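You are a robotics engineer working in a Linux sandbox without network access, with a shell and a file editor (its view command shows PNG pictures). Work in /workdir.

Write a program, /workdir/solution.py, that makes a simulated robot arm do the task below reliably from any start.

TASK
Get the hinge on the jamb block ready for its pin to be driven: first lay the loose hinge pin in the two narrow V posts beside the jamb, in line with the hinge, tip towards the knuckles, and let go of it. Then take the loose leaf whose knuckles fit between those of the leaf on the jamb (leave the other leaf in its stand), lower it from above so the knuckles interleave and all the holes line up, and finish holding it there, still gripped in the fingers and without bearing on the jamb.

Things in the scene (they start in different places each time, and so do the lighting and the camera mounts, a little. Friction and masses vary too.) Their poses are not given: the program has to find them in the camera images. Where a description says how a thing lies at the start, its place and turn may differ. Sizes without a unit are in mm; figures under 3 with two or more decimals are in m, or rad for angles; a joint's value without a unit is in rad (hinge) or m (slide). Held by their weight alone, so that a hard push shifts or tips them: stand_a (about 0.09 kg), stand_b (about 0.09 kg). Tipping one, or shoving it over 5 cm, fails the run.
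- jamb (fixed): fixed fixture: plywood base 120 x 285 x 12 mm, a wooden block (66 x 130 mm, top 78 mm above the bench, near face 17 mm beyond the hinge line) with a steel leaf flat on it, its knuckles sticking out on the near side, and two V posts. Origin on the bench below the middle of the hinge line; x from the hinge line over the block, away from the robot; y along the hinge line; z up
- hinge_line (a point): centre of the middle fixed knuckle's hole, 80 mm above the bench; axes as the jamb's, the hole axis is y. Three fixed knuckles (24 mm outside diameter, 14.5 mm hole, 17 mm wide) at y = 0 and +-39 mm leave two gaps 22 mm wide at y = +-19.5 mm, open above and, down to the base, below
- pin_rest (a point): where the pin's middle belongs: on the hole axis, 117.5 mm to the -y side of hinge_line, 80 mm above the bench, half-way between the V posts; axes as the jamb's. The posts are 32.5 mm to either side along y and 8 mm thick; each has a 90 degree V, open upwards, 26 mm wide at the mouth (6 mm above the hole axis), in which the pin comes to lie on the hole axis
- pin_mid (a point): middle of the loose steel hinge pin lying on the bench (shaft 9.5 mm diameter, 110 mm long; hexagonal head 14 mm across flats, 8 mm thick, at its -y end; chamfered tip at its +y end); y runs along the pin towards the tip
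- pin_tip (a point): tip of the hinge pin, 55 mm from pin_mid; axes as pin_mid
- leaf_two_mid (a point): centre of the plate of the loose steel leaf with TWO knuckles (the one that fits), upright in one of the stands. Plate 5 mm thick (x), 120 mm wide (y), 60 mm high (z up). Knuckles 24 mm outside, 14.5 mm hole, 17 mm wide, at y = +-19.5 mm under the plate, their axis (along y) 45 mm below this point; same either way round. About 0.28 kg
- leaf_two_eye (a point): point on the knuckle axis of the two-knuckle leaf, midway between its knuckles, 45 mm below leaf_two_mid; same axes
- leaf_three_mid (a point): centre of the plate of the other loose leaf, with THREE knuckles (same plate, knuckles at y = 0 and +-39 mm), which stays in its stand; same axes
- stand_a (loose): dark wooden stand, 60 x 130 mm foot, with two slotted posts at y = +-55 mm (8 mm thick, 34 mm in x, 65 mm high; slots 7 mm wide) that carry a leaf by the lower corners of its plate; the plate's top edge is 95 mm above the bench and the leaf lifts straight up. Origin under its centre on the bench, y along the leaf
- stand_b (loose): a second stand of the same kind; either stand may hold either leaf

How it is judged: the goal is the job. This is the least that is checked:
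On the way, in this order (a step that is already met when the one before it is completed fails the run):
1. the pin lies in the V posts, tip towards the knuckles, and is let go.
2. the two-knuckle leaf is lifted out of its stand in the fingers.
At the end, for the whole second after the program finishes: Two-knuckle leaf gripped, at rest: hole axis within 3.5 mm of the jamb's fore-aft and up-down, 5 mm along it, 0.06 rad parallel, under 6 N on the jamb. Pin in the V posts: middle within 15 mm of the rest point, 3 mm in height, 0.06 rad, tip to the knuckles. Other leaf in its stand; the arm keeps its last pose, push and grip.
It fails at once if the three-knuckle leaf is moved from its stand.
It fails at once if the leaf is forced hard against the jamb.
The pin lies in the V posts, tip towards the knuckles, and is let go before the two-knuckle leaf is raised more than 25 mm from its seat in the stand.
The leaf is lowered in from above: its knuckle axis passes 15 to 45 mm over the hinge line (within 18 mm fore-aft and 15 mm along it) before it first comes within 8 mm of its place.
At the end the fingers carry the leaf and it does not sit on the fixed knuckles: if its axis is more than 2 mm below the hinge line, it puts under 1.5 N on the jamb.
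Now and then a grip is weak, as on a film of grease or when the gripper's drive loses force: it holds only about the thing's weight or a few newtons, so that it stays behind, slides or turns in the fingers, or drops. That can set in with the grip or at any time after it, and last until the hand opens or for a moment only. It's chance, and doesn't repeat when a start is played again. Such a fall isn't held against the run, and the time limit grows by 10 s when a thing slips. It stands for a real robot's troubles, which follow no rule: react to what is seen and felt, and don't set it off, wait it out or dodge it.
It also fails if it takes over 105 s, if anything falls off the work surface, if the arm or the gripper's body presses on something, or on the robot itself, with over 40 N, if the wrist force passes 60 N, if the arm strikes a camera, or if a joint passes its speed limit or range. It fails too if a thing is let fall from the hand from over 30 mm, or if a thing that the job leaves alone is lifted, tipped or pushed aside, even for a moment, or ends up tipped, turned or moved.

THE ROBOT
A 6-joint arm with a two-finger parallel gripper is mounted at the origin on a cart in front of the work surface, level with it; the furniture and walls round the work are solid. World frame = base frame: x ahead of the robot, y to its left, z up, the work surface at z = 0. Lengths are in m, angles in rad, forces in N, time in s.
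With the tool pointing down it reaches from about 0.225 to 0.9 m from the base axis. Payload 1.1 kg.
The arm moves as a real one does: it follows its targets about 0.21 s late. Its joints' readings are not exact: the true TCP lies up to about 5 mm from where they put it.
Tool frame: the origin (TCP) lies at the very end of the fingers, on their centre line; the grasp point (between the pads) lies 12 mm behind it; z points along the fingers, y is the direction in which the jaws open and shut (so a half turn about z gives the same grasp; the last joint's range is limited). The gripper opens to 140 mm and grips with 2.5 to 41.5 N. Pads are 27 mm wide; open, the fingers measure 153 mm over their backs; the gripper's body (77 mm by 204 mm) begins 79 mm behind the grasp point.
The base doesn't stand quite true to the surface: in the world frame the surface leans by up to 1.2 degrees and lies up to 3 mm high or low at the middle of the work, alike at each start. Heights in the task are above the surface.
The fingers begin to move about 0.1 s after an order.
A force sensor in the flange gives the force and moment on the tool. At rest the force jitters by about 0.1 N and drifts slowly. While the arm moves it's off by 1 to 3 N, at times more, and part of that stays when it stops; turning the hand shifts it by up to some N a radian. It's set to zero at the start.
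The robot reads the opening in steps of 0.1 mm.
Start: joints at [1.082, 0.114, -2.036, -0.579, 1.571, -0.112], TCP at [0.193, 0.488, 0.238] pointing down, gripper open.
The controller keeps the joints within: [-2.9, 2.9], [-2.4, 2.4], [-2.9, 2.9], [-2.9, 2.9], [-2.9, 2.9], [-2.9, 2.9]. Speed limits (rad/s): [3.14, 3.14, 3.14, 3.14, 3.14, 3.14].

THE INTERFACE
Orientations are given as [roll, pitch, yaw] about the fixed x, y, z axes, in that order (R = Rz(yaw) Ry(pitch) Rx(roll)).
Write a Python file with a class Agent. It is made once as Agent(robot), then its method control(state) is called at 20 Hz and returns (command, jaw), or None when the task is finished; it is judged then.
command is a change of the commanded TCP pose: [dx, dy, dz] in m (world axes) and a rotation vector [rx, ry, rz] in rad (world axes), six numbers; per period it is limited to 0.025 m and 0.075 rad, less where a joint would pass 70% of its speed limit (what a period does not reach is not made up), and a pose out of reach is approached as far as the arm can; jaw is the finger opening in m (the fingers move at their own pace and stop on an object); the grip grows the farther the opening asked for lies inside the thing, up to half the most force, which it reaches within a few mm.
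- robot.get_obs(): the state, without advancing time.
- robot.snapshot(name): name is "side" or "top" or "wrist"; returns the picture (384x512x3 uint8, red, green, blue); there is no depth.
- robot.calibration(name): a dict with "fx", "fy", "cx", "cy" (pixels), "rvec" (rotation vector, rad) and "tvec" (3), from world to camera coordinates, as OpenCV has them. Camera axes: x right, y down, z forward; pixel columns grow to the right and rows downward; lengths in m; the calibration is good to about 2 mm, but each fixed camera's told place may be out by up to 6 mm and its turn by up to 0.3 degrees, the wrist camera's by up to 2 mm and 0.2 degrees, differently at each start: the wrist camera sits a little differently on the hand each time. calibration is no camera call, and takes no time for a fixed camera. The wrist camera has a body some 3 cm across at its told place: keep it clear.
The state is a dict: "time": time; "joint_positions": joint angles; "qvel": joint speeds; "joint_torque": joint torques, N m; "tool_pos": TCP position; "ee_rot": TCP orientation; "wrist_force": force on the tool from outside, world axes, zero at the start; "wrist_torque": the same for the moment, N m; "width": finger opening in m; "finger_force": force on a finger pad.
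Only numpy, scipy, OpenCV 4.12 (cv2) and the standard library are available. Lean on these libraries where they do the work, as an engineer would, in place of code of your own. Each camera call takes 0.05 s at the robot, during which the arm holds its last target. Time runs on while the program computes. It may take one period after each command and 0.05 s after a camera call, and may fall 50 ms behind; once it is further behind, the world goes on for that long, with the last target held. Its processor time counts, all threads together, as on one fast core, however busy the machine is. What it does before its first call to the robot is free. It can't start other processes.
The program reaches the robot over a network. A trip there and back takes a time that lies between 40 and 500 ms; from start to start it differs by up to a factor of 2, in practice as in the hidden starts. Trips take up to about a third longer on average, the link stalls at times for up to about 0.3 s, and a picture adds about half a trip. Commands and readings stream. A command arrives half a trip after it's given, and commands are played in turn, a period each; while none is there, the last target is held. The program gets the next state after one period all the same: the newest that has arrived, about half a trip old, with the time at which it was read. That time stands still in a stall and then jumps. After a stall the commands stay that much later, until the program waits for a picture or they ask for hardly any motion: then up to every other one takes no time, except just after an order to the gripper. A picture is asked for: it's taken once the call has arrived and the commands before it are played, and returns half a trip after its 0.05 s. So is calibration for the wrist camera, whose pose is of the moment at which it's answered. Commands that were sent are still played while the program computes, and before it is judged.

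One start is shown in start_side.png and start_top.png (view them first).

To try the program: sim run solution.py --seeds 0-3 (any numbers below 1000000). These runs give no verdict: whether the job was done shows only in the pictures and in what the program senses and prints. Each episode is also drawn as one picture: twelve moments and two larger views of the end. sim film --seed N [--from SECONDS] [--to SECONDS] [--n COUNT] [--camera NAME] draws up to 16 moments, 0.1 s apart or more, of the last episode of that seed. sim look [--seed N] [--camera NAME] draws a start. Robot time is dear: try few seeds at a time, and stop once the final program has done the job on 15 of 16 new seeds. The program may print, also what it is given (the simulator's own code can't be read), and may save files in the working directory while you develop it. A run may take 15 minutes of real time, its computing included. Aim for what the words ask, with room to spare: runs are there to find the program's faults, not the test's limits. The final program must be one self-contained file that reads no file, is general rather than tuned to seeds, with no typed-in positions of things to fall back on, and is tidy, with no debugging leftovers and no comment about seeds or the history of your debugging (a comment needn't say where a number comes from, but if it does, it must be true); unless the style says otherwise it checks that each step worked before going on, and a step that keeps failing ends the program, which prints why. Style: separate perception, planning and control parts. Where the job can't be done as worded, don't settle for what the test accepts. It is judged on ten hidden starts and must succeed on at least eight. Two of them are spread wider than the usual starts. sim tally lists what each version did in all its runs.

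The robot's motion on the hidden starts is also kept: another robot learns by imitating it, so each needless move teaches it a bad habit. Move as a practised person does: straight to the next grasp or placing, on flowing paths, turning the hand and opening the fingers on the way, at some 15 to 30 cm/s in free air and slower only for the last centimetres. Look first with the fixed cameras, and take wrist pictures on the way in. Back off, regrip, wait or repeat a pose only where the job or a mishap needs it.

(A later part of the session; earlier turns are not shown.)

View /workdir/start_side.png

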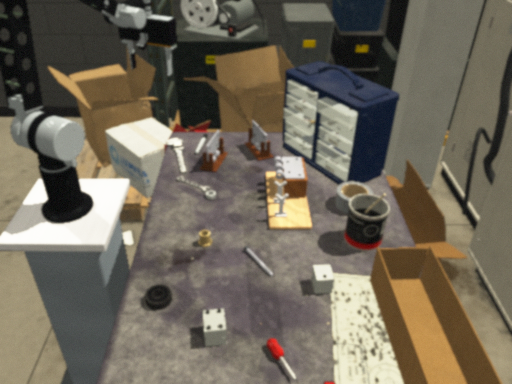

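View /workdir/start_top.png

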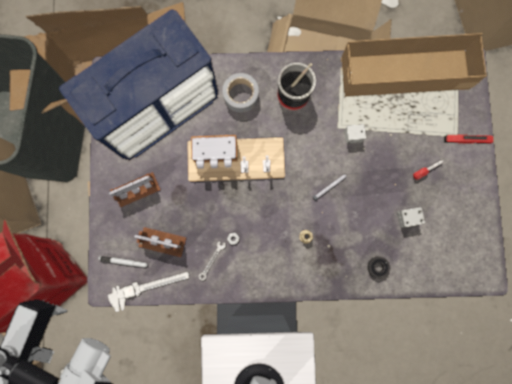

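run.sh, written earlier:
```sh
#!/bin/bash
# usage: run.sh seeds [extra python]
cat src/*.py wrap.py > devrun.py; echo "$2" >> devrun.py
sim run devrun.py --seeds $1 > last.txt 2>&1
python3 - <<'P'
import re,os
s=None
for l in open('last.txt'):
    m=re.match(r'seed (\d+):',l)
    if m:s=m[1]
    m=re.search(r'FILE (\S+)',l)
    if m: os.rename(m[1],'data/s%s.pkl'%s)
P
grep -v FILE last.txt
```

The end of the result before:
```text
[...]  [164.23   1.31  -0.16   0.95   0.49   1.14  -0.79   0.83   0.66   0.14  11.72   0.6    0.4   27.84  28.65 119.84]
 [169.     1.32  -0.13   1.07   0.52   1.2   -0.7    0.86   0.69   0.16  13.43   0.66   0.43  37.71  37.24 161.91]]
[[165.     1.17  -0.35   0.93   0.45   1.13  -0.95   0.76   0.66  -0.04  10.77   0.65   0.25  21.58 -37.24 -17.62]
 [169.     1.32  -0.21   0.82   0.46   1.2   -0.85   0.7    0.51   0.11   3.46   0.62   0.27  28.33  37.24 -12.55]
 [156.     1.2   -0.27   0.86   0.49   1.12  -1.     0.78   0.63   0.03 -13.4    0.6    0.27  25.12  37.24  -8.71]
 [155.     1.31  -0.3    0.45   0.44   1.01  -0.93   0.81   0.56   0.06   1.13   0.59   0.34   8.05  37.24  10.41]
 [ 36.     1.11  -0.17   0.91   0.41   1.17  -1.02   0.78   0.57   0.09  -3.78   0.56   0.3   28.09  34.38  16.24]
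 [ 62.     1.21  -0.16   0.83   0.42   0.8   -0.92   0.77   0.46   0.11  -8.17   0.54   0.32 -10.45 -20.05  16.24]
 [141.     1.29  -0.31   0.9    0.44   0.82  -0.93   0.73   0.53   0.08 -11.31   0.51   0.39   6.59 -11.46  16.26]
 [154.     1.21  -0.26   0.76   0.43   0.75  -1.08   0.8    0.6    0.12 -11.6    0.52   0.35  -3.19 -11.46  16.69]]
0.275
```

```bash
cd /workdir; python3 - <<'E'
s=open('src/4_wrist.py').read()
s=s[:s.index("def measure_held(")]+'''def measure_held(view, held, others, depth):
    """Where a gripped body is now: it can have turned between the pads, and slid by up to `depth` out of them."""
    others, pivot = [*others, *view.hand], view.tool @ frame((0, 0, -0.01))
    jaw_axis = abs(held.pose[:3, :3].T @ view.tool[:3, 1]).round()     # in the body's frame
    shift_spread = np.where(jaw_axis, 0.1 * MM, (0.01, 0.01, max(1 * MM, depth / 3)))
    turn_spread = np.where(jaw_axis, 0.1, 0.001 if jaw_axis[0] else 0.02)
    spread = np.r_[shift_spread, turn_spread]
    found, support = refine(view, held, others, held.pose, spread)
    if support < 0.7:
        slips = grid(span(0.015, 0.001), 0, np.arange(-0.003, depth + MM, 0.003), about_y=span(0.24, 0.03))
        for turn in (0, -0.45, 0.45):
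            to_pivot = inv(held.pose) @ pivot
            rival = held.at(pivot @ frame(rotvec=(0, turn, 0)) @ inv(to_pivot))
            rival = search(view, rival, others, to_pivot @ slips @ inv(to_pivot))
            rival, rival_support = refine(view, rival, others, rival.pose, spread)
            if rival_support > support + 0.08:
                found, support = rival, rival_support
    return found, support


'''
s=s.replace('''    if support < 0.55:
        raise Mishap("the pin is not under the hand")''','''    if support < 0.65:
        raise Mishap("the pin is not under the hand")''')
open('src/4_wrist.py','w').write(s)

s=open('src/5_plan.py').read()
a=s.index('def choose_leaf_grip(');b=s.index('def hand_for(')
s=s[:a]+'''@dataclass(frozen=True)
class LeafGrip:
    pose: np.ndarray        # of the hand, in the leaf's frame
    width: float            # of the leaf between the pads

    @property
    def opening(self):
        return self.width + 0.019


def choose_leaf_grip(leaf_pose, tall_things, low_things):
    """On the plate's faces, upright if there is room, or leaning away from what is tall; failing that, by its ends."""
    leans = [(0, 0), (0.2, 0), (0.35, 0), (0.5, 0), (0.5, 0.012), (0.6, 0.015), (0.65, 0.03)]
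    grips = [LeafGrip(frame((0, -side * shift, -0.01), (side * lean, 0, 0)) @ FINGERS_DOWN, PLATE_THICKNESS)
             for lean, shift in leans for side in (1, -1)]
    grips += [LeafGrip(end_grip(lean), PLATE_WIDTH) for lean in (0.2, 0.35)]

    def gap_of(grip):
        hand, poses = hand_model(grip.opening, BODY_AND_CAMERA), [leaf_pose @ grip.pose]
        return min(clearance(hand, poses, tall_things), clearance(hand, poses, low_things) + 0.008)

    grip = first_clear(grips, 0.016, gap_of)
    if gap_of(grip) < 0.004:
        raise Mishap("there is no room for the hand at the two-knuckle leaf")
    return grip


def end_grip(lean):
    """The hand on the ends of the plate, leaning towards the leaf's -x side, with the camera on the other."""
    return frame((0, 0, 0.015), (0, -lean, 0)) @ frame((0, 0, -0.022)) @ from_euler((0, 0, 0), (np.pi, 0, 0))


'''+s[b:]
s=s.replace("LEAF_GRIP = frame((0, 0, -10 * MM)) @ FINGERS_DOWN          # 40 mm of the plate between the pads\n","")
open('src/5_plan.py','w').write(s)
s=open('src/1_models.py').read().replace("PIN_THICKNESS, PLATE_THICKNESS = 9.5 * MM, 5 * MM","PIN_THICKNESS, PLATE_THICKNESS, PLATE_WIDTH = 9.5 * MM, 5 * MM, 120 * MM");open('src/1_models.py','w').write(s)
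E
cat > src/6_ctl.py <<'E'
# ======================================================================================================
# Control: the arm
# ======================================================================================================

class Arm:
    """The arm's target and its latest state. Generator methods yield one (command, jaw) per period."""

    def __init__(self, robot):
        self.robot = robot
        self.lens = robot.calibration("wrist")
        self.state = robot.get_obs()
        self.target, self.jaw = self.pose, self.state["width"]
        self.mount = inv(self.pose) @ inv(frame(self.lens["tvec"], self.lens["rvec"]))
        self.gripped_width = None

    @property
    def pose(self):
        return from_euler(self.state["tool_pos"], self.state["ee_rot"])

    @property
    def force(self):
        return np.array(self.state["wrist_force"])

    @property
    def holding(self):
        return self.gripped_width is not None and self.state["width"] > self.gripped_width - 3 * MM

    def open(self, opening):
        self.jaw, self.gripped_width = opening, None

    def step(self, pose):
        command = np.r_[pose[:3, 3] - self.target[:3, 3], twist(pose @ inv(self.target))[3:]]
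        self.target = pose
        return command, self.jaw

    def hold(self, periods):
        for _ in range(periods):
            yield self.step(self.target)

    def move(self, legs, opening):
        """Follow the legs with an empty hand, taking the fingers to the opening once well under way."""
        path = smooth_path(self.target, legs)
        for count, pose in enumerate(path):
            if count == min(SMOOTHING + 4, len(path) // 2):
                self.open(opening)
            yield self.step(pose)

    def carry(self, legs):
        """Follow the legs with a thing in the fingers; come to a stop if it is lost."""
        for pose in smooth_path(self.target, legs):
            if not self.holding:
                lost_at, last = self.pose, waypoint(self.target)
                for share in np.cumsum([0.8, 0.6, 0.4, 0.2]):
                    yield self.step(from_euler(*np.split(last + share * (waypoint(pose) - last), 2)))
                raise Dropped(lost_at)
            yield self.step(pose)

    def lower(self, legs):
        """Follow the legs, but ease off upwards at once on meeting something. Returns whether that happened."""
        at_rest, path = self.force, smooth_path(self.target, legs)
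        for pose in path + path[-1:] * 3:
            if norm(self.force - at_rest) > 4.5:
                free = raised(self.pose, 1 * MM)
                while norm(free[:3, 3] - self.target[:3, 3]) > 0.1 * MM:
                    way = free[:3, 3] - self.target[:3, 3]
                    yield self.step(frame(way * min(1, 0.015 / norm(way))) @ self.target)
                return True
            yield self.step(pose)
        return False

    def grip(self, width, opening):
        """Close the fingers until they press firmly on something that wide; after a weak grip, open them and try anew."""
        for _ in range(2):
            self.jaw, pressing = max(0.0, width - 0.012), 0
            for _ in range(40):
                yield self.step(self.target)
                pressing += abs(self.state["width"] - width) < 1.5 * MM
                if pressing and self.state["finger_force"] > 8:
                    self.gripped_width = width
                    return
                if pressing > 8 or self.state["width"] < width - 3 * MM:
                    break
            self.open(opening)
            yield from self.hold(16)
            if pressing <= 8:
                break
        raise Mishap("the fingers got no firm grip")

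    def overhead_view(self):
        lens = self.robot.calibration("top")
        return View(self.robot.snapshot("top"), lens, inv(frame(lens["tvec"], lens["rvec"])))

    def wrist_view(self):
        """Let the arm catch up with its target and take a wrist picture."""
        yield from self.hold(6)
        picture = self.robot.snapshot("wrist")
        self.state = self.robot.get_obs()
        if self.gripped_width is not None and not self.holding:
            raise Dropped(self.pose)
        return WristView(picture, self.lens, self.mount, self.pose, self.state["width"])


class Dropped(Mishap):
    def __init__(self, hand_pose):
        super().__init__("it slipped out of the fingers")
        self.hand_pose = hand_pose


# ======================================================================================================
# Control: the job
# ======================================================================================================

TRIES = 4
LOOK_HEIGHT = 0.065     # above a grasp
AIM_HEIGHT = 0.8 * MM   # of the knuckle axis over the hinge line: the middle of what is free of contact
SEATED = -3 * MM        # the same when the plate sits on the fixed knuckles


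class Job:
    """The steps of the job and what is known of the scene."""

    def __init__(self, arm):
        self.arm = arm
        view = arm.overhead_view()
        self.jamb = self.jamb_from_above = find_jamb(view)
        self.stands, self.tall_things = find_stands(view), find_cabinet(view)
        self.not_the_pin = [apply(stand.pose, LEAF_SEAT[:3, 3]) for stand in self.stands]
        self.pin = find_pin(view, self.not_the_pin)
        self.leaf_grip = self.plan_leaf_grip()
        self.overhead_error = np.eye(4)     # takes what the overhead camera finds to where the arm finds it
        self.in_hand = None                 # pose of the gripped thing in the tool frame
        self.first_look = True

    def run(self):
        yield from self.persist("pin", self.pin_step)
        yield from self.persist("leaf", self.leaf_step)

    def persist(self, name, step):
        for _ in range(TRIES):
            try:
                return (yield from step())
            except Mishap as mishap:
                print(f"Trouble with the {name}: {mishap}.")
        raise Mishap(f"the {name} step failed {TRIES} times")

    def travel(self, goal, opening):
        """Take the empty hand to the goal."""
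        arm = self.arm
        if arm.gripped_width is not None:
            arm.open(opening)
        if not np.allclose(arm.target, goal, atol=0.004):
            yield from arm.move(transfer(arm.target, goal, self.tall_things), opening)
        arm.open(opening)

    def look(self):
        """A wrist view. The first one also shows how the camera sits on the hand and where the arm's target is."""
        arm = self.arm
        view = yield from arm.wrist_view()
        if self.first_look:
            arm.mount, self.first_look = calibrate_mount(view), False
            arm.target, view.pose = view.tool, view.tool @ arm.mount
        return view

    def adopt_jamb(self, jamb):
        """Take the wrist camera's jamb, and shift with it all that was found from above."""
        error = frame(jamb.position - self.jamb_from_above.position)
        change = error @ inv(self.overhead_error)
        self.stands = [stand.at(change @ stand.pose) for stand in self.stands]
        self.tall_things = [thing.at(change @ thing.pose) for thing in self.tall_things]
        self.jamb, self.overhead_error = jamb, error

    # ---- The pin ----

    def pin_step(self):
        """Lay the pin, and check it from above once the arm is out of the way, over the leaf."""
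        if self.pin is not None:
            yield from self.pick_pin()
        if self.arm.holding:
            try:
                yield from self.lay_pin()
            except Dropped as dropped:
                yield from self.look_for_pin(dropped.hand_pose)
                raise
        yield from self.go_over_leaf()
        view = self.arm.overhead_view()
        if not pin_lies_in_posts(view, self.jamb_from_above):
            pin = find_pin(view, self.not_the_pin)
            self.pin = pin.at(self.overhead_error @ pin.pose)
            raise Mishap("it is not in the posts")

    def pick_pin(self):
        arm, pin, self.pin = self.arm, self.pin, None
        yield from self.travel(raised(pin.pose @ choose_pin_grip(arm.target, pin, self.jamb), LOOK_HEIGHT), LOOK_OPENING)
        pin = measure_pin((yield from self.look()), pin, self.jamb)
        grasp, self.pin = pin_grasp(arm.target, pin, self.jamb), pin
        arm.open(GRASP_OPENING)
        yield from arm.lower(approach(grasp))
        yield from arm.grip(PIN_THICKNESS, GRASP_OPENING)
        self.in_hand, self.pin = inv(arm.pose) @ pin.pose, None

    def lay_pin(self):
        arm = self.arm
        over = raised(hand_for(self.jamb.pose @ PIN_REST, self.in_hand), 0.04)
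        yield from arm.carry(lift_off(arm.target) + transfer(arm.target, over, self.tall_things))
        view = yield from self.look()
        pin = Body(PIN, view.tool @ self.in_hand)
        self.adopt_jamb(measure_jamb(view, self.jamb, pin, 0.018))
        pin, support = measure_held(view, pin, [self.jamb], 0.002)
        if support > 0.6:
            self.in_hand = inv(view.tool) @ pin.pose
        yield from arm.lower(approach(hand_for(raised(self.jamb.pose @ PIN_REST, 2.5 * MM), self.in_hand)))
        arm.open(GRASP_OPENING)
        yield from arm.hold(4)

    def look_for_pin(self, lost_at):
        """Look down where the pin was lost. If it is not seen there, the overhead camera has to find it."""
        yield from self.travel(at_height(lost_at, CRUISE_HEIGHT), 0.1)
        with contextlib.suppress(Mishap):
            self.pin = find_pin((yield from self.look()), self.not_the_pin)

    # ---- The leaf ----

    def plan_leaf_grip(self):
        leaf_two, leaf_three = (stand.pose @ LEAF_SEAT for stand in self.stands)
        return choose_leaf_grip(leaf_two, self.tall_things, [self.jamb, Body(LEAF_THREE, leaf_three)])

    def go_over_leaf(self):
        over = raised(self.stands[0].pose @ LEAF_SEAT @ self.leaf_grip.pose, LOOK_HEIGHT)
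        yield from self.travel(over, max(LOOK_OPENING, self.leaf_grip.opening))

    def leaf_step(self):
        if not self.arm.holding:
            yield from self.pick_leaf()
        yield from self.insert_leaf()

    def pick_leaf(self):
        arm, grip = self.arm, self.leaf_grip
        yield from self.go_over_leaf()
        view = yield from self.look()
        stand, leaf = measure_leaf_in_stand(view, self.stands[0])
        if leaf is None:
            raise Mishap("it is not in its stand")
        self.stands[0] = stand
        if two_knuckle_evidence(view, leaf.pose, [stand, *view.hand]) < -0.3:
            self.stands.reverse()
            self.leaf_grip = self.plan_leaf_grip()
            raise Mishap("this one has three knuckles")
        arm.open(grip.opening)
        if (yield from arm.lower(approach(leaf.pose @ grip.pose))):
            raise Mishap("the fingers met something on the way down")
        yield from arm.grip(grip.width, grip.opening)
        self.in_hand = inv(grip.pose)

    def hand_at_hinge(self, height, aside=0.0):
        return hand_for(leaf_place(self.jamb, height) @ frame((aside, 0, 0)), self.in_hand)

    def insert_leaf(self):
        """Carry the leaf so high that it clears everything even if it slides, look, lower it in and true it up."""
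        arm = self.arm
        over = self.hand_at_hinge(0.062, -0.03)     # a little aside, where the leaf does not show against steel
        yield from arm.carry(lift_off(arm.target) + transfer(arm.target, over, self.tall_things, over[2, 3] + 0.016))
        yield from self.look_at_hinge(0.006)
        hanging, aim = arm.force, AIM_HEIGHT
        legs = self.way_in(aim)
        for _ in range(TRIES + 1):
            yield from arm.lower(legs)
            slip = yield from self.look_at_hinge(0)
            error = twist(inv(leaf_place(self.jamb, aim) @ LEAF_EYE) @ arm.pose @ self.in_hand @ LEAF_EYE)
            bearing = arm.force[2] - hanging[2] > 1.5 and aim == AIM_HEIGHT
            legs = self.way_in(aim) if error[2] > 0.01 else [(self.hand_at_hinge(aim), GENTLE / 2)]
            if slip > 2 * MM and error[2] < 0.01 and self.leaf_grip.width == PLATE_THICKNESS:
                yield from self.regrip_on_knuckles()
                legs = [(self.hand_at_hinge(aim), GENTLE / 2)]
            elif slip < 2 * MM and abs(error[:3]).max() < 1.3 * MM and norm(error[3:]) < 0.025:
                if not bearing:
                    return
                aim += 1 * MM
                legs = [(self.hand_at_hinge(aim), GENTLE / 2)]
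        raise Mishap("it does not settle in line with the hinge")

    def way_in(self, aim):
        return [(self.hand_at_hinge(0.038), BRISK / 2)] + approach(self.hand_at_hinge(aim), 0.025, GENTLE)

    def look_at_hinge(self, doubt):
        """Measure the jamb and the leaf in one picture. Returns how far the knuckles have slipped in the fingers."""
        view = yield from self.look()
        before = Body(LEAF_TWO, view.tool @ self.in_hand)
        self.jamb = measure_jamb(view, self.jamb, before, doubt)
        leaf, support = measure_held(view, before, [self.jamb], 0.036)
        if support < 0.45:
            raise Mishap("the wrist camera cannot make it out in the fingers")
        self.in_hand = inv(view.tool) @ leaf.pose
        return norm(apply(leaf.pose, LEAF_EYE[:3, 3]) - apply(before.pose, LEAF_EYE[:3, 3]))

    def regrip_on_knuckles(self):
        """Stand the slipping leaf on the fixed knuckles, loosen the fingers around it and take a fresh grip."""
        arm, grip = self.arm, self.leaf_grip
        yield from arm.lower([(self.hand_at_hinge(SEATED + 1 * MM), GENTLE / 2)])
        arm.open(grip.width + 4 * MM)
        yield from arm.hold(5)
        yield from arm.move([(leaf_place(self.jamb, SEATED) @ grip.pose, GENTLE)], arm.jaw)
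        yield from arm.hold(4)
        yield from arm.grip(grip.width, arm.jaw)
        self.in_hand = inv(grip.pose)


class Agent:
    def __init__(self, robot):
        self.arm = Arm(robot)
        self.commands = self.run()

    def run(self):
        try:
            yield from Job(self.arm).run()
            print("Done: the pin lies in the posts and the leaf is held in line with the hinge.")
        except Mishap as mishap:
            print(f"Stopped: {mishap}.")

    def control(self, state):
        self.arm.state = state
        return next(self.commands, None)
E
python3 - <<'E'
s=open('wrap.py').read()
s=s.replace("note('top',v,pin=r,stand=st[0],","note('top',v,pin=r,")
s=s.replace("show(r),'gap %.0f'%(clearance(NARROW_HAND,[L@r],t)*1e3))","show(L)[[0,1,5]],show(r.pose),'gap %.0f'%(clearance(NARROW_HAND,[L@r.pose],t)*1e3))")
s=s.replace("REC['pics'].append(dict(cam=n,im=im,obs=o));return im","REC['pics'].append(dict(cam=n,im=im,obs=o));_pk.dump(REC,open(FN,'wb')) if len(REC['pics'])>1 and DUMP else 0;return im")
s=s.replace("PROBE=0;","PROBE=0;DUMP=0;FN='data/r_%d.pkl'%(_tm.time()*1e5);")
s=s.replace("REC['now']=0;super()","print('FILE',FN);REC['now']=0;super()")
s=s.replace("f='data/r_%d.pkl'%(_tm.time()*1e5);_pk.dump(REC,open(f,'wb'));print('FILE',f)","_pk.dump(REC,open(FN,'wb'))")
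s=s.replace("print('%.1f'%REC['now'],name,","print('%.1f'%REC['now'],name,").replace(",'q',np.round(SUP[-4:],2))",",'q',np.round(SUP[-2:],2))").replace("np.set_printoptions(precision=2","np.set_printoptions(precision=1").replace("np.round(b,2)","(np.round(b,1) if np.ndim(b) else round(float(b),2))").replace("np.round(SUP[-2:],2)","*['%.2f'%x for x in SUP[-2:]]")
s=s.replace("        if arm.force[2]-f0>1.5","        if arm.force[2]-f0>1.5").replace("    yield from arm.hold(3)\n    f0","    if not arm.holding: return\n    yield from arm.hold(3)\n    f0")
open('wrap.py','w').write(s)
s=open('run.sh').read().replace("if m: os.rename","if m and os.path.exists(m[1]): os.rename");open('run.sh','w').write(s)
E
./run.sh 31,36,71,165,169,156 "PROBE=1;DUMP=1"
```

```text
seed 31: ran (32.22 s, 1.19 s of it while the program computed)
  peaks (forces smoothed over 0.04 s; joint_speed as a share of its limit): {'wrist_N': 6.02, 'joint_speed': 0.46}
  printed:
    0.8 top pin=[ 549.5 -216.5    6.    -0.7   -0.3   50.7] head=0.25 q 0.70 0.79
    leafgrip [590.  304.8  10.6] [  0.  -15.  -10.  180.  -34.4  90. ] gap 17
    6.3 pin pin=[ 539.  -219.9    2.2   -0.7   -0.3   50.6] d=[-9.3  6.  -0.1] head=0.62 mount=[  80.8   17.9 -173.1] q 0.96 0.96
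    11.8 posts jamb=[681.2  -8.1  -1.7   0.7   0.3  -0.7] s=0.97 d=[ 0.1 -0.2  0.4  0.6] err=[ 9.2  4.1 42.2  0.6 -0.1  0.1] lag=[-0.1  0.1 -0.1] Fz=-0.65 q 0.88 0.97
    17.6 check ok=1.0 q 0.65 0.84
    18.5 leaf stand=[581.7 297.8   2.9   0.7   0.1  10.5] rel=[-0.1  0.2 64.9  0.  -0.2 -0.1] q 0.94 0.93
    24.2 hinge jamb=[682.5 -10.5  -1.4   0.5   0.3  -1. ] s=0.91 d=[ 0.   1.3 -2.5 -1.3] err=[-31.7   3.4  59.2  -1.1  -0.    0.3] lag=[-0.1  0.7 -0. ] Fz=-1.79 q 0.90 0.91
    27.2 hinge jamb=[682.3 -10.   -1.5   0.5   0.1  -1. ] s=0.95 d=[ 0.   0.  -0.  -0.1] err=[ 0.4 -0.2  0.6 -0.1  0.1 -0. ] lag=[-0.   0.2 -0.3] Fz=-2.48 q 0.84 0.95
    Done: the pin lies in the posts and the leaf is held in line with the hinge.
    probe: contact after 4.6 mm
seed 36: ran (28.14 s, 1.36 s of it while the program computed)
  peaks (forces smoothed over 0.04 s; joint_speed as a share of its limit): {'wrist_N': 6.19, 'joint_speed': 0.31}
  printed:
    0.6 top pin=[ 574.5 -160.2    6.    -1.3    0.7  -76.9] head=0.15 q 0.70 0.78
    leafgrip [584.7 316.9  29.2] [  0.   30.  -10.  180.   37.2  90. ] gap 28
    5.7 pin pin=[ 577.  -158.3    1.8   -1.4    0.7  -77.3] d=[-1.2  2.9 -0.4] head=0.49 mount=[  81.6   18.4 -174.2] q 0.95 0.95
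    11.1 posts jamb=[604.7 109.3  -0.1   0.8   0.3  -2.5] s=0.64 d=[ 0.   0.5 -0.3 -1.9] err=[-1.7  0.7 40.2 -2.1 -0.1 -0.5] lag=[-0.  -0.1  0. ] Fz=-0.68 q 0.60 0.40
    15.3 check ok=1.0 q 0.77 0.87
    16.1 leaf stand=[589.5 313.6   1.6   0.6  -0.1  29.2] rel=[ 0.2  0.4 65.1 -0.1  0.2  0.1] q 0.82 0.94
    21.3 hinge jamb=[605.2 108.3  -0.1   0.8   0.7  -2.7] s=0.79 d=[-0.   3.2 -2.   2.1] err=[-31.8   7.1  60.    2.1  -0.4   0.3] lag=[0.1 0.4 0.3] Fz=-1.32 q 0.80 0.79
    24.2 hinge jamb=[605.  109.    1.    0.7   0.9  -2.7] s=0.86 d=[ 0.   0.2  0.1 -0.2] err=[-0.1 -0.7 -0.3 -0.1 -0.2 -0. ] lag=[-0.1  0.  -0.2] Fz=-1.08 q 0.63 0.86
    Done: the pin lies in the posts and the leaf is held in line with the hinge.
    probe: contact after 2.8 mm
seed 71: ran (37.95 s, 1.66 s of it while the program computed)
  peaks (forces smoothed over 0.04 s; joint_speed as a share of its limit): {'wrist_N': 6.72, 'joint_speed': 0.32}
  printed:
    0.9 top pin=[ 505.8 -273.     6.    -1.9   -0.2 -179.7] head=0.2 q 0.72 0.77
    leafgrip [441.3 368.2  -5.1] [  0.   0. -10. 180.   0.  90.] gap 75
    6.2 pin pin=[ 507.1 -278.     0.6   -1.9   -0.2 -179.1] d=[-1.3  5.2  0.7] head=0.45 mount=[  82.6   19.4 -173.5] q 0.93 0.93
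    10.7 top pin=[ 506.1 -277.8    6.2   -1.9   -0.2 -178.9] head=0.57 q 0.25 0.41
    Trouble with the pin: it slipped out of the fingers.
    12.9 pin pin=[ 506.6 -278.2    1.6   -1.9   -0.2 -178.8] d=[-0.5  0.6  0.1] head=0.29 mount=[  82.6   19.4 -173.5] q 0.94 0.95
    20.1 posts jamb=[528.2 139.2   0.1   0.7   0.    4.1] s=0.53 d=[ 0.   0.1 -0.  -0.9] err=[-0.7  5.3 39.6 -1.   0.1 -0.5] lag=[ 0.   0.3 -0.4] Fz=0.03 q 0.52 0.43
    24.5 check ok=1.0 q 0.80 0.73
    25.5 leaf stand=[443.5 360.8   3.    0.6   0.3  -4.8] rel=[-0.   0.2 65.2 -0.  -0.1 -0.1] q 0.95 0.96
    30.8 hinge jamb=[529.4 138.3   0.1   0.8   0.2   4.1] s=0.93 d=[ 0.  -0.3  0.2 -0.2] err=[-31.4   1.9  61.8  -0.3  -0.2   0.1] lag=[-0.   0.6 -0.4] Fz=-2.39 q 0.89 0.93
    33.9 hinge jamb=[529.2 138.6   0.2   0.9   0.1   4. ] s=0.89 d=[ 0.  -0.   0.2 -0. ] err=[ 0.2  0.2  0.2 -0.1 -0.   0.1] lag=[-0.   0.4 -0.6] Fz=-1.95 q 0.92 0.89
    Done: the pin lies in the posts and the leaf is held in line with the hinge.
    probe: contact after 2.6 mm
seed 165: ran (30.87 s, 1.24 s of it while the program computed)
  peaks (forces smoothed over 0.04 s; joint_speed as a share of its limit): {'wrist_N': 6.08, 'joint_speed': 0.44}
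  printed:
    0.7 top pin=[ 527.8 -364.7    6.    -1.9    0.  -156.9] head=0.25 q 0.72 0.43
    leafgrip [651.7 251.3  23.5] [  7.5   0.   -5.7 180.  -20.1   0. ] gap 23
    6.4 pin pin=[ 526.9 -364.4   -0.2   -1.9    0.  -156.6] d=[ 0.7 -0.4  0.3] head=0.27 mount=[  81.3   19.6 -174.4] q 0.93 0.93
    13.3 posts jamb=[667.3 -48.9  -2.1   0.7  -0.2  12.9] s=0.81 d=[-0.   0.5  0.4 -1.5] err=[ 0.7  0.8 42.7 -1.6  0.3 -0.3] lag=[-0.2 -0.  -0.1] Fz=-0.51 q 0.93 0.81
    17.7 check ok=1.0 q 0.81 0.85
    18.4 leaf stand=[650.2 250.6   1.3   0.7  -0.   23.5] rel=[-0.1  0.1 65.  -0.  -0.1  0. ] q 0.86 0.92
    23.9 hinge jamb=[666.8 -49.9  -2.5   0.5  -0.1  12.7] s=0.89 d=[ 0.6 -0.   0.4 -0.3] err=[-28.9   1.1  62.5  -0.   -0.1   0.3] lag=[-0.   0.4 -0.1] Fz=-1.88 q 0.87 0.89
    26.7 hinge jamb=[666.6 -49.4  -2.2   0.5   0.1  12.8] s=0.91 d=[-0.  -0.  -0.1  0.1] err=[-0.3 -0.3  0.2  0.  -0.1 -0.1] lag=[-0.1  0.1 -0.3] Fz=-1.98 q 0.88 0.91
    Done: the pin lies in the posts and the leaf is held in line with the hinge.
    probe: contact after 2.9 mm
seed 169: ran (29.0 s, 1.3 s of it while the program computed)
  peaks (forces smoothed over 0.04 s; joint_speed as a share of its limit): {'wrist_N': 5.92, 'joint_speed': 0.44}
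  printed:
    0.7 top pin=[ 522.  -197.8    6.    -1.6   -0.5  137.4] head=0.25 q 0.78 0.67
    leafgrip [621.7 285.3  30. ] [  7.5   0.   -5.7 180.  -20.1   0. ] gap 23
    5.7 pin pin=[ 520.9 -203.7    1.9   -1.6   -0.5  137.4] d=[-3.2  5.2  0. ] head=0.77 mount=[  81.9   20.3 -173. ] q 0.98 0.99
    12.0 posts jamb=[519.9 118.3   0.3   0.9   0.2   6. ] s=0.94 d=[0.1 0.2 0.7 0.3] err=[-0.8  5.9 40.6 -0.  -0.1 -0.5] lag=[ 0.1  0.4 -0.3] Fz=-0.86 q 0.92 0.94
    16.5 check ok=1.0 q 0.69 0.55
    17.3 leaf stand=[623.5 278.9   2.    0.6  -0.1  29.9] rel=[ 0.1  0.  64.9 -0.   0.   0. ] q 0.94 0.95
    22.5 hinge jamb=[519.3 115.8  -0.7   0.4   0.3   6. ] s=0.9 d=[-0.5 -0.  -3.1 -0.1] err=[-28.8   2.9  59.4   0.5  -1.7   0. ] lag=[ 0.1  0.8 -0.4] Fz=-2.37 q 0.90 0.90
    25.4 hinge jamb=[519.5 116.1  -0.3   0.5   0.4   6.1] s=0.88 d=[-0.  -0.   0.2  0.1] err=[-0.3  0.3 -0.   0.1 -0.1 -0. ] lag=[ 0.   0.6 -0.6] Fz=-2.29 q 0.85 0.88
    Done: the pin lies in the posts and the leaf is held in line with the hinge.
    probe: contact after 2.4 mm
seed 156: ran (29.0 s, 1.23 s of it while the program computed)
  peaks (forces smoothed over 0.04 s; joint_speed as a share of its limit): {'wrist_N': 6.33, 'joint_speed': 0.36}
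  printed:
    0.6 top pin=[ 369.5 -275.2    6.    -1.7    0.5 -106.3] head=0.12 q 0.79 0.55
    leafgrip [635.4 278.7  26.5] [  7.5   0.   -5.7 180.  -20.1   0. ] gap 18
    5.8 pin pin=[ 365.3 -267.8    0.9   -1.7    0.5 -107. ] d=[-5.9 -6.  -0.7] head=0.2 mount=[  82.7   18.7 -174.1] q 0.88 0.88
    11.6 posts jamb=[668.1  35.6  -0.6   1.    0.2 -12. ] s=0.85 d=[-0.  -0.8  0.4  1.5] err=[ 4.4 -5.5 42.   1.   0.1 -0.3] lag=[-0.3 -0.1  0. ] Fz=-0.6 q 0.96 0.85
    15.8 check ok=1.0 q 0.82 0.93
    16.6 leaf stand=[632.4 283.8   2.    0.7  -0.1  26.5] rel=[ 0.  -0.1 65.1 -0.  -0.1  0. ] q 0.93 0.94
    21.9 hinge jamb=[667.8  33.9  -1.5   0.5   0.3 -12.2] s=0.97 d=[ 0.3 -0.   0.1 -0.1] err=[-29.9   2.   62.8   0.4  -0.5   0.2] lag=[-0.   0.5 -0.2] Fz=-1.85 q 0.92 0.97
    24.8 hinge jamb=[667.7  34.2  -1.3   0.5   0.3 -12.1] s=0.96 d=[-0.1 -0.  -0.   0.2] err=[-0.  -0.1  0.2  0.2  0.2 -0.2] lag=[-0.   0.2 -0.3] Fz=-1.61 q 0.91 0.96
    Done: the pin lies in the posts and the leaf is held in line with the hinge.
    probe: contact after 2.9 mm
seed 31 drawn, picture: /workdir/pics/film_20_31.png
seed 36 drawn, picture: /workdir/pics/film_20_36.png
seed 71 drawn, picture: /workdir/pics/film_20_71.png
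seed 156 drawn, picture: /workdir/pics/film_20_156.png
seed 165 drawn, picture: /workdir/pics/film_20_165.png
seed 169 drawn, picture: /workdir/pics/film_20_169.png
6 run
```

```bash
cd /workdir; cat > t11.py <<'E'
exec(open('dev2.py').read())
ims=[]
for s in (31,36,71,165,169,156):
  d=pickle.load(open(f'data/s{s}.pkl','rb'))
  n=[n for n in d['notes'] if n['name']=='check'][0];p=d['pics'][n['pic']];v=View(p['im'],d['top'],n['cam'])
  J=find_jamb(View(d['pics'][0]['im'],d['top'],n['cam']));rest=J.pose@PIN_REST;pin,q=settle_on_bench(v,Body(PIN,rest),[J]);print(s,show(inv(rest)@pin.pose),q)
  u,w=v.project(rest[:3,3]).astype(int);ims.append(draw(v,p['im'],[pin],[J],k=8,crop=(u-40,w-15,u+40,w+15)))
for s in (36,71,165):
  d=pickle.load(open(f'data/s{s}.pkl','rb'))
  n=[n for n in d['notes'] if n['name']=='posts'][0];p=d['pics'][n['pic']];v=WristView(p['im'],d['wrist'],inv(n['tool'])@n['cam'],n['tool'],p['obs']['width'])
  ims.append(draw(v,p['im'],[Body(PIN,n['pin'])],[Body(JAMB,n['jamb']),*v.hand],k=6,crop=(180,125,270,300)))
tile(ims)
E
python3 t11.py; python3 lg.py 169 18.2 20.6 2
```

View /workdir/a.png

View /workdir/pics/film_20_169.png

```text
31 [-0.1   1.23  0.   -0.    0.   -0.1 ] 0.8208290122556757
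36 [ 0.02  0.76  0.    0.    0.   -0.15] 0.8801512504617296
71 [-0.22  1.48  0.    0.    0.   -0.05] 0.7227038262622167
165 [ 0.05  0.81  0.   -0.    0.   -0.18] 0.8412746898932001
169 [ 1.1   0.09 -0.   -0.    0.    1.4 ] 0.5762332361865858
156 [-0.1   2.37 -0.   -0.    0.   -0.17] 0.9377688315668561
[0.71, 5.73, 12.03, 16.49, 17.32, 22.47, 25.36]
18.23 [630.28 282.11  63.44] [629.68 285.94 116.23] F [ 1.71 -1.28  1.93] [-0.11  0.19 -0.04] w 139.0/139.0 ff 0.0
18.32 [630.28 282.11  61.67] [629.75 285.85 105.14] F [ 1.58 -1.3   1.56] [-0.11  0.2  -0.02] w 139.0/139.0 ff 0.0
18.40 [630.28 282.11  61.29] [629.55 285.13  94.77] F [ 1.37 -1.36  1.77] [-0.1   0.21 -0.01] w 139.0/139.0 ff 0.0
18.45 [630.28 282.11  61.27] [629.48 284.54  88.01] F [ 1.54 -1.11  0.48] [-0.12  0.22 -0.02] w 139.0/139.0 ff 0.0
18.53 [630.28 282.11  61.27] [629.52 283.71  78.35] F [ 1.02 -1.25  0.65] [-0.13  0.24 -0.03] w 139.0/139.0 ff 0.0
18.73 [630.28 282.11  61.27] [629.83 282.8   65.68] F [ 1.13 -2.11  1.3 ] [-0.1   0.21 -0.03] w 139.0/108.0 ff 0.0
18.81 [630.28 282.11  61.27] [629.91 282.69  63.28] F [ 1.32 -2.67  1.41] [-0.1   0.2  -0.04] w 139.0/108.0 ff 0.0
18.90 [630.28 282.11  61.27] [629.98 282.64  61.92] F [ 1.91 -1.85  1.11] [-0.1   0.2  -0.02] w 139.0/108.0 ff 0.0
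18.96 [630.28 282.11  61.27] [630.   282.63  61.48] F [ 1.68 -1.89  0.95] [-0.09  0.21 -0.05] w 139.0/108.0 ff 0.0
18.99 [630.28 282.11  61.27] [630.03 282.63  61.34] F [ 1.52 -2.1   0.73] [-0.11  0.21 -0.03] w 139.0/108.0 ff 0.0
19.18 [630.28 282.11  61.27] [630.02 282.61  60.81] F [ 1.61 -1.88  1.09] [-0.1   0.22 -0.04] w 125.6/108.0 ff 0.0
19.29 [630.28 282.11  61.54] [630.07 282.59  60.72] F [ 0.79 -1.82  1.73] [-0.17  0.27 -0.02] w 119.7/108.0 ff 20.8
19.39 [630.28 282.11  63.17] [630.12 282.62  60.73] F [ 0.7  -1.95  1.91] [-0.17  0.28 -0.02] w 119.7/108.0 ff 20.8
19.52 [630.28 282.11  68.1 ] [630.24 282.64  60.74] F [ 0.97 -1.96  2.15] [-0.18  0.29 -0.03] w 119.7/108.0 ff 20.8
19.57 [630.28 282.11  77.91] [630.27 282.65  60.73] F [ 0.78 -2.02  2.15] [-0.18  0.3  -0.02] w 119.7/108.0 ff 20.8
19.73 [630.28 282.11  91.88] [630.34 282.69  60.73] F [ 1.31 -1.88  1.96] [-0.12  0.25 -0.01] w 119.7/108.0 ff 20.8
19.82 [630.28 282.11 107.67] [630.36 282.69  60.73] F [ 1.16 -1.93  1.96] [-0.13  0.25 -0.03] w 119.7/108.0 ff 20.8
19.90 [630.28 282.11 123.67] [630.35 282.68  60.72] F [ 1.08 -1.77  1.84] [-0.12  0.25 -0.01] w 119.7/108.0 ff 20.8
20.02 [630.28 282.11 139.67] [629.84 282.51  61.47] F [ 2.03 -1.13 -1.93] [-0.21  0.32 -0.04] w 119.7/108.0 ff 20.7
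20.12 [630.28 282.11 155.67] [629.74 282.48  66.36] F [ 1.53 -1.63 -3.42] [-0.22  0.4  -0.03] w 119.7/108.0 ff 20.7
20.23 [630.16 281.95 171.56] [629.83 282.5   75.89] F [ 1.48 -0.99 -3.08] [-0.24  0.4  -0.05] w 119.7/108.0 ff 20.7
20.32 [627.93 279.11 185.5 ] [629.9  282.53  87.93] F [ 2.54 -0.77 -2.97] [-0.23  0.37 -0.02] w 119.7/108.0 ff 20.7
20.38 [620.09 269.14 194.25] [629.67 282.45  97.5 ] F [ 1.28 -1.6  -2.73] [-0.23  0.38 -0.02] w 119.7/108.0 ff 20.7
20.52 [606.11 251.36 197.33] [629.71 282.47 118.05] F [ 0.75 -1.82 -2.46] [-0.21  0.39 -0.02] w 119.7/108.0 ff 20.7
```

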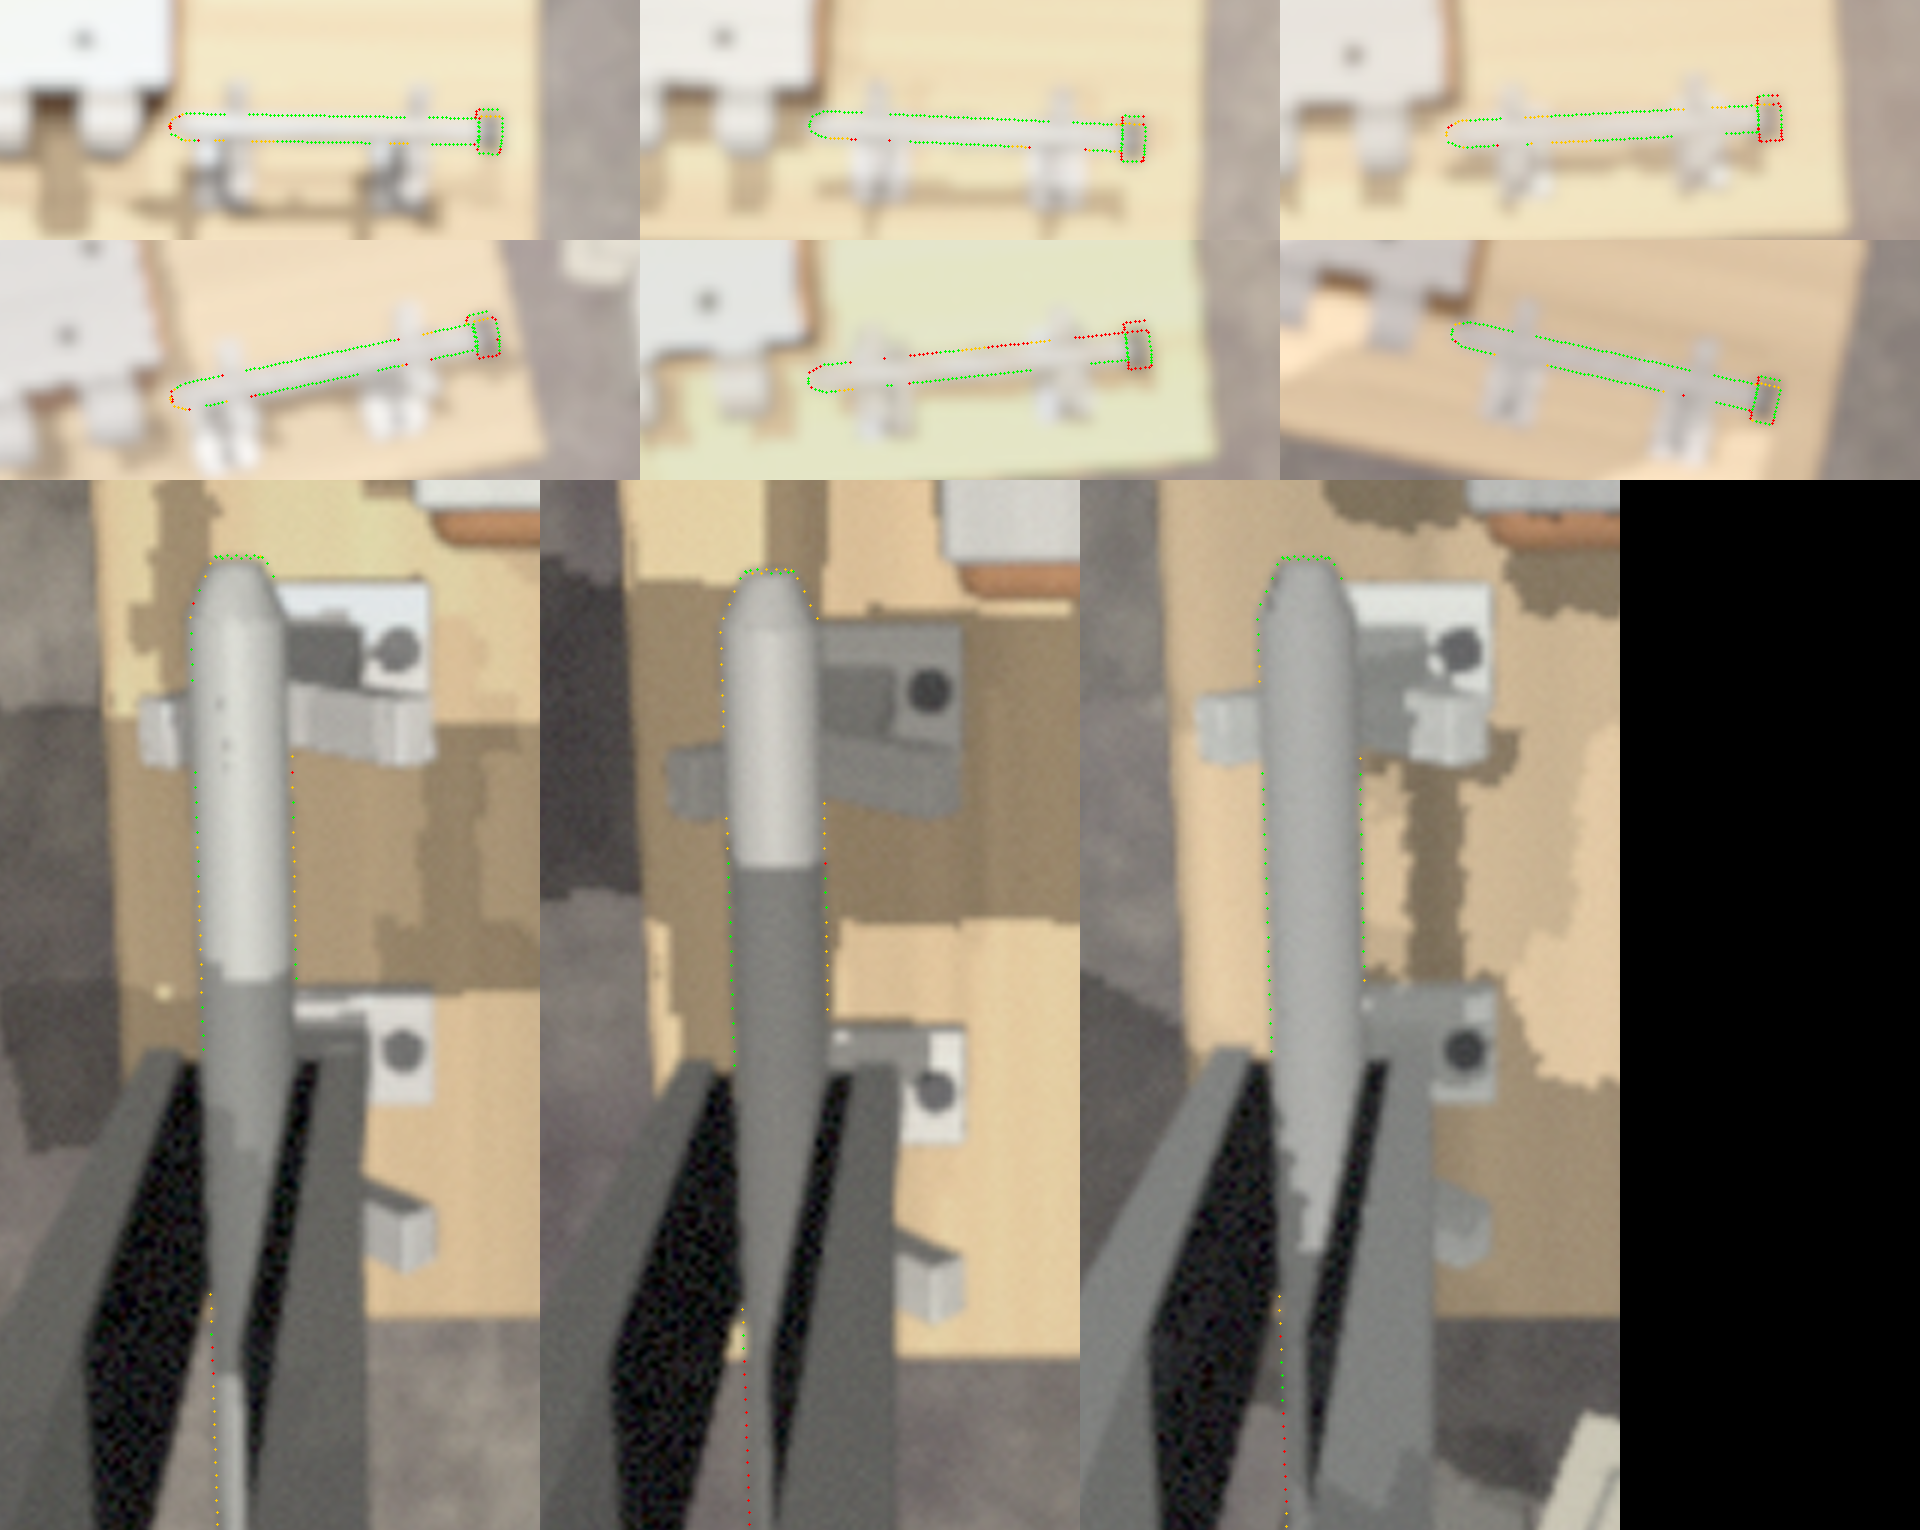

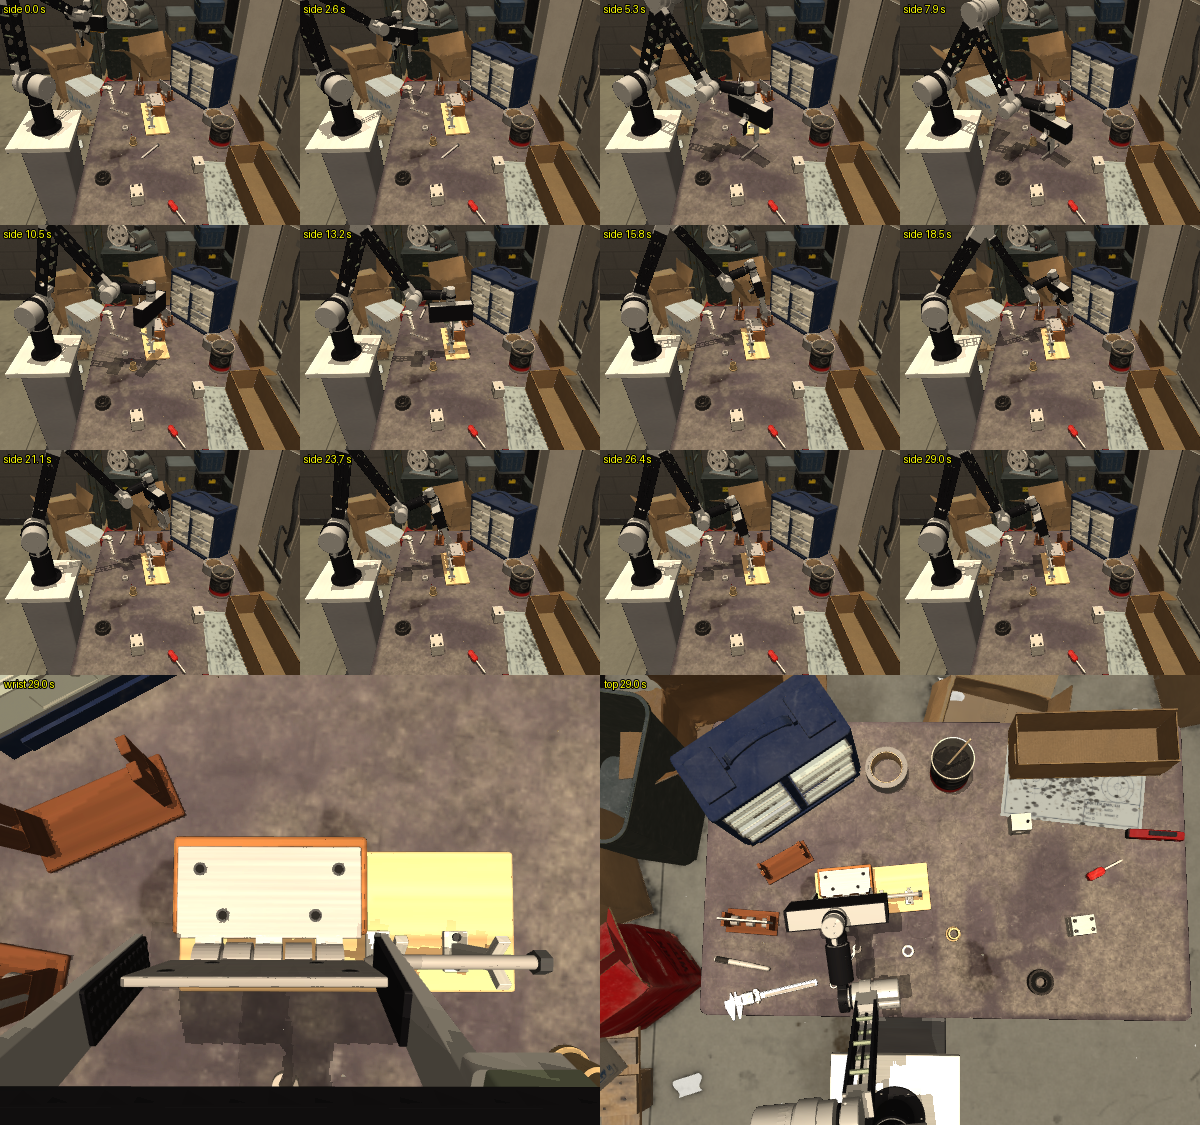

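```bash
cd /workdir; python3 - <<'E'
import re
s=open('src/3_top.py').read()
s=re.sub(r'def head_is_dark.*?\n\n\n','',s,flags=re.S)
s=s[:s.index('def pin_lies_in_posts')]+'''def pin_lies_in_posts(view, earlier, jamb):
    """Whether, since the earlier view, steel has come to lie on the hole axis, with a dark head at the outer end."""
    def change(y):
        return np.subtract(*(one.mean_looks(jamb.pose @ PIN_REST, (-2, 2), (y - 2, y + 2)) for one in (view, earlier)))
    shaft = np.array([change(y) for y in (-15, -5, 5, 15)])
    head, tip = (min(change(end * y)[0] for y in range(48, 72, 2)) for end in (-1, 1))
    return np.sort(shaft[:, 1])[-2] < -0.05 and head < min(tip, np.median(shaft[:, 0]) - 0.1)


'''
s=s.replace("def find_pin(view, ruled_out):","def find_pin(view, jamb, stands):")
s=s.replace('''        if all(norm(pose[:2, 3] - place[:2]) > 0.04 for place in ruled_out):
            pin, support = settle_on_bench(view, Body(PIN, pose @ PIN_ON_BENCH))
''','''        if all(norm((pose - stand.pose)[:2, 3]) > 0.05 for stand in stands):
            pin, support = settle_on_bench(view, Body(PIN, on_base_or_bench(pose, jamb) @ PIN_ON_BENCH), [jamb])
''')
s=s.replace('''def overhang(''','''def on_base_or_bench(pose, jamb):
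    """A pose on the bench, raised onto the jamb's base if it is within that."""
    x, y, _ = apply(inv(jamb.pose), pose[:3, 3]) / MM
    return raised(pose, 12 * MM) if -35 < x < 85 and -202 < y < 82 else pose


def overhang(''')
open('src/3_top.py','w').write(s)
s=open('src/6_ctl.py').read()
s=s.replace("        view = arm.overhead_view()\n        self.jamb = self","        self.start_view = view = arm.overhead_view()\n        self.jamb = self")
s=s.replace("""        self.not_the_pin = [apply(stand.pose, LEAF_SEAT[:3, 3]) for stand in self.stands]
        self.pin = find_pin(view, self.not_the_pin)""","""        self.pin = find_pin(view, self.jamb, self.stands)""")
s=s.replace("pin_lies_in_posts(view, self.jamb_from_above):\n            pin = find_pin(view, self.not_the_pin)","pin_lies_in_posts(view, self.start_view, self.jamb_from_above):\n            pin = find_pin(view, self.jamb_from_above, self.stands)")
s=s.replace("find_pin((yield from self.look()), self.not_the_pin)","find_pin((yield from self.look()), self.jamb, self.stands)")
s=s.replace("""        yield from self.travel(raised(pin.pose @ choose_pin_grip(arm.target, pin, self.jamb), LOOK_HEIGHT), LOOK_OPENING)
""","""        yield from self.travel(over_pin(arm.target, pin, self.jamb), LOOK_OPENING)
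""")
s=s.replace("""        pin, support = measure_held(view, pin, [self.jamb], 0.002)
        if support > 0.6:
            self.in_hand = inv(view.tool) @ pin.pose
""","""        seen, support = measure_held(view, pin, [self.jamb], 0.002)
        slip = twist(inv(pin.pose) @ seen.pose)
        if support > 0.5 and (norm(slip[:3]) > 2 * MM or norm(slip[3:]) > 0.06):
            self.in_hand = inv(view.tool) @ seen.pose
""")
s=s.replace("LOOK_HEIGHT = 0.065     # above a grasp\n","")
open('src/6_ctl.py','w').write(s)
s=open('src/5_plan.py').read()
a=s.index('def choose_pin_grip');b=s.index('def pin_grasp')
s=s[:a]+'''def over_pin(tool, pin, jamb):
    """Where to look at the pin from, with the hand the way round that is in the wrist's range and turns least in all."""
    def turning(grip):
        grasp = pin.pose @ grip
        yaws = [waypoint(pose)[5] for pose in (tool, grasp, jamb.pose @ PIN_REST @ grip, jamb.pose @ FINGERS_DOWN)]
        return abs(np.diff(yaws)) @ (0.5, 1, 1) + 100 * (abs(yaws[1] - shoulder_angle(grasp)) > WRIST_RANGE)

    grasp = pin.pose @ min((PIN_GRIP, PIN_GRIP @ HALF_TURN), key=turning)
    return first_clear([raised(grasp, LOOK_HEIGHT), at_height(grasp, 0.11)], 0.015,
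                       lambda over: clearance(OPEN_HAND, [over], [jamb]))


'''+s[b:]
s=s.replace("WRIST_RANGE =","LOOK_HEIGHT = 0.065                     # above a grasp\nWRIST_RANGE =")
open('src/5_plan.py','w').write(s)
s=open('wrap.py').read()
s=s.replace("lambda r,v,st:note('top'","lambda r,v,*a:note('top'").replace("lambda r,v,j:note('check'","lambda r,v,*a:note('check'")
s=s.replace("        REC['log'].append(","""        if c is not None and INJECT: c=INJECT(s,st,c)
        REC['log'].append(""").replace("PROBE=0;","PROBE=0;INJECT=None;")
s+='''
def inject(width,cond,jaw,n):
    box={'n':n,'on':False,'k':0}
    def f(s,st,c):
        if not box['on'] and s.arm.gripped_width==width:
            box['k']+=1
            if cond(s.arm,box['k']): box['on']=True;print('INJECT at %.1f'%st['time'],s.arm.target[:3,3]*1e3)
        if box['on'] and box['n']>0:
            box['n']-=1
            if s.arm.gripped_width is None: box['n']=0
            else: return c[0],jaw
        return c
    return f
'''
open('wrap.py','w').write(s)
E
cat > t11.py <<'E'
exec(open('dev2.py').read())
for f in sorted(glob.glob('data/s[0-9]*.pkl')):
  d=pickle.load(open(f,'rb'))
  for n in [n for n in d['notes'] if n['name']=='check']:
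    p=d['pics'][n['pic']];v=View(p['im'],d['top'],n['cam']);e=View(d['pics'][0]['im'],d['top'],n['cam']);J=find_jamb(e)
    ch=lambda y:np.subtract(*(o.mean_looks(J.pose@PIN_REST,(-2,2),(y-2,y+2)) for o in (v,e)))
    sh=np.array([ch(y) for y in (-15,-5,5,15)]);print(f,pin_lies_in_posts(v,e,J),sh.T.ravel(),np.array([min(ch(k*y)[0] for y in range(48,72,2)) for k in (-1,1)]))
E
python3 t11.py
```

```text
data/s0.pkl True [-0.08 -0.04 -0.03 -0.   -0.14 -0.25 -0.25 -0.26] [-0.38 -0.04]
data/s1.pkl True [-0.02  0.12 -0.01 -0.03 -0.02 -0.27 -0.24 -0.24] [-0.38 -0.07]
data/s156.pkl True [-0.09 -0.   -0.   -0.04 -0.24 -0.28 -0.28 -0.27] [-0.27 -0.19]
data/s165.pkl True [-0.09  0.02 -0.04 -0.03 -0.02 -0.23 -0.23 -0.23] [-0.29 -0.12]
data/s169.pkl True [-0.03 -0.01 -0.   -0.03 -0.13 -0.17 -0.17 -0.11] [-0.31 -0.04]
data/s2.pkl True [-0.11  0.03  0.03 -0.08 -0.17 -0.26 -0.24 -0.21] [-0.37 -0.02]
data/s3.pkl True [-0.13 -0.04 -0.03  0.   -0.02 -0.25 -0.26 -0.27] [-0.32 -0.2 ]
data/s31.pkl True [ 0.02  0.02  0.02  0.04 -0.11 -0.21 -0.23 -0.24] [-0.29  0.  ]
data/s36.pkl True [ 0.04  0.05  0.04  0.03 -0.21 -0.22 -0.22 -0.2 ] [-0.24  0.03]
data/s37.pkl True [-0.09 -0.05 -0.05 -0.05 -0.12 -0.18 -0.18 -0.18] [-0.36 -0.05]
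data/s71.pkl True [ 0.03  0.03  0.01 -0.01 -0.22 -0.23 -0.22 -0.18] [-0.21  0.  ]
```

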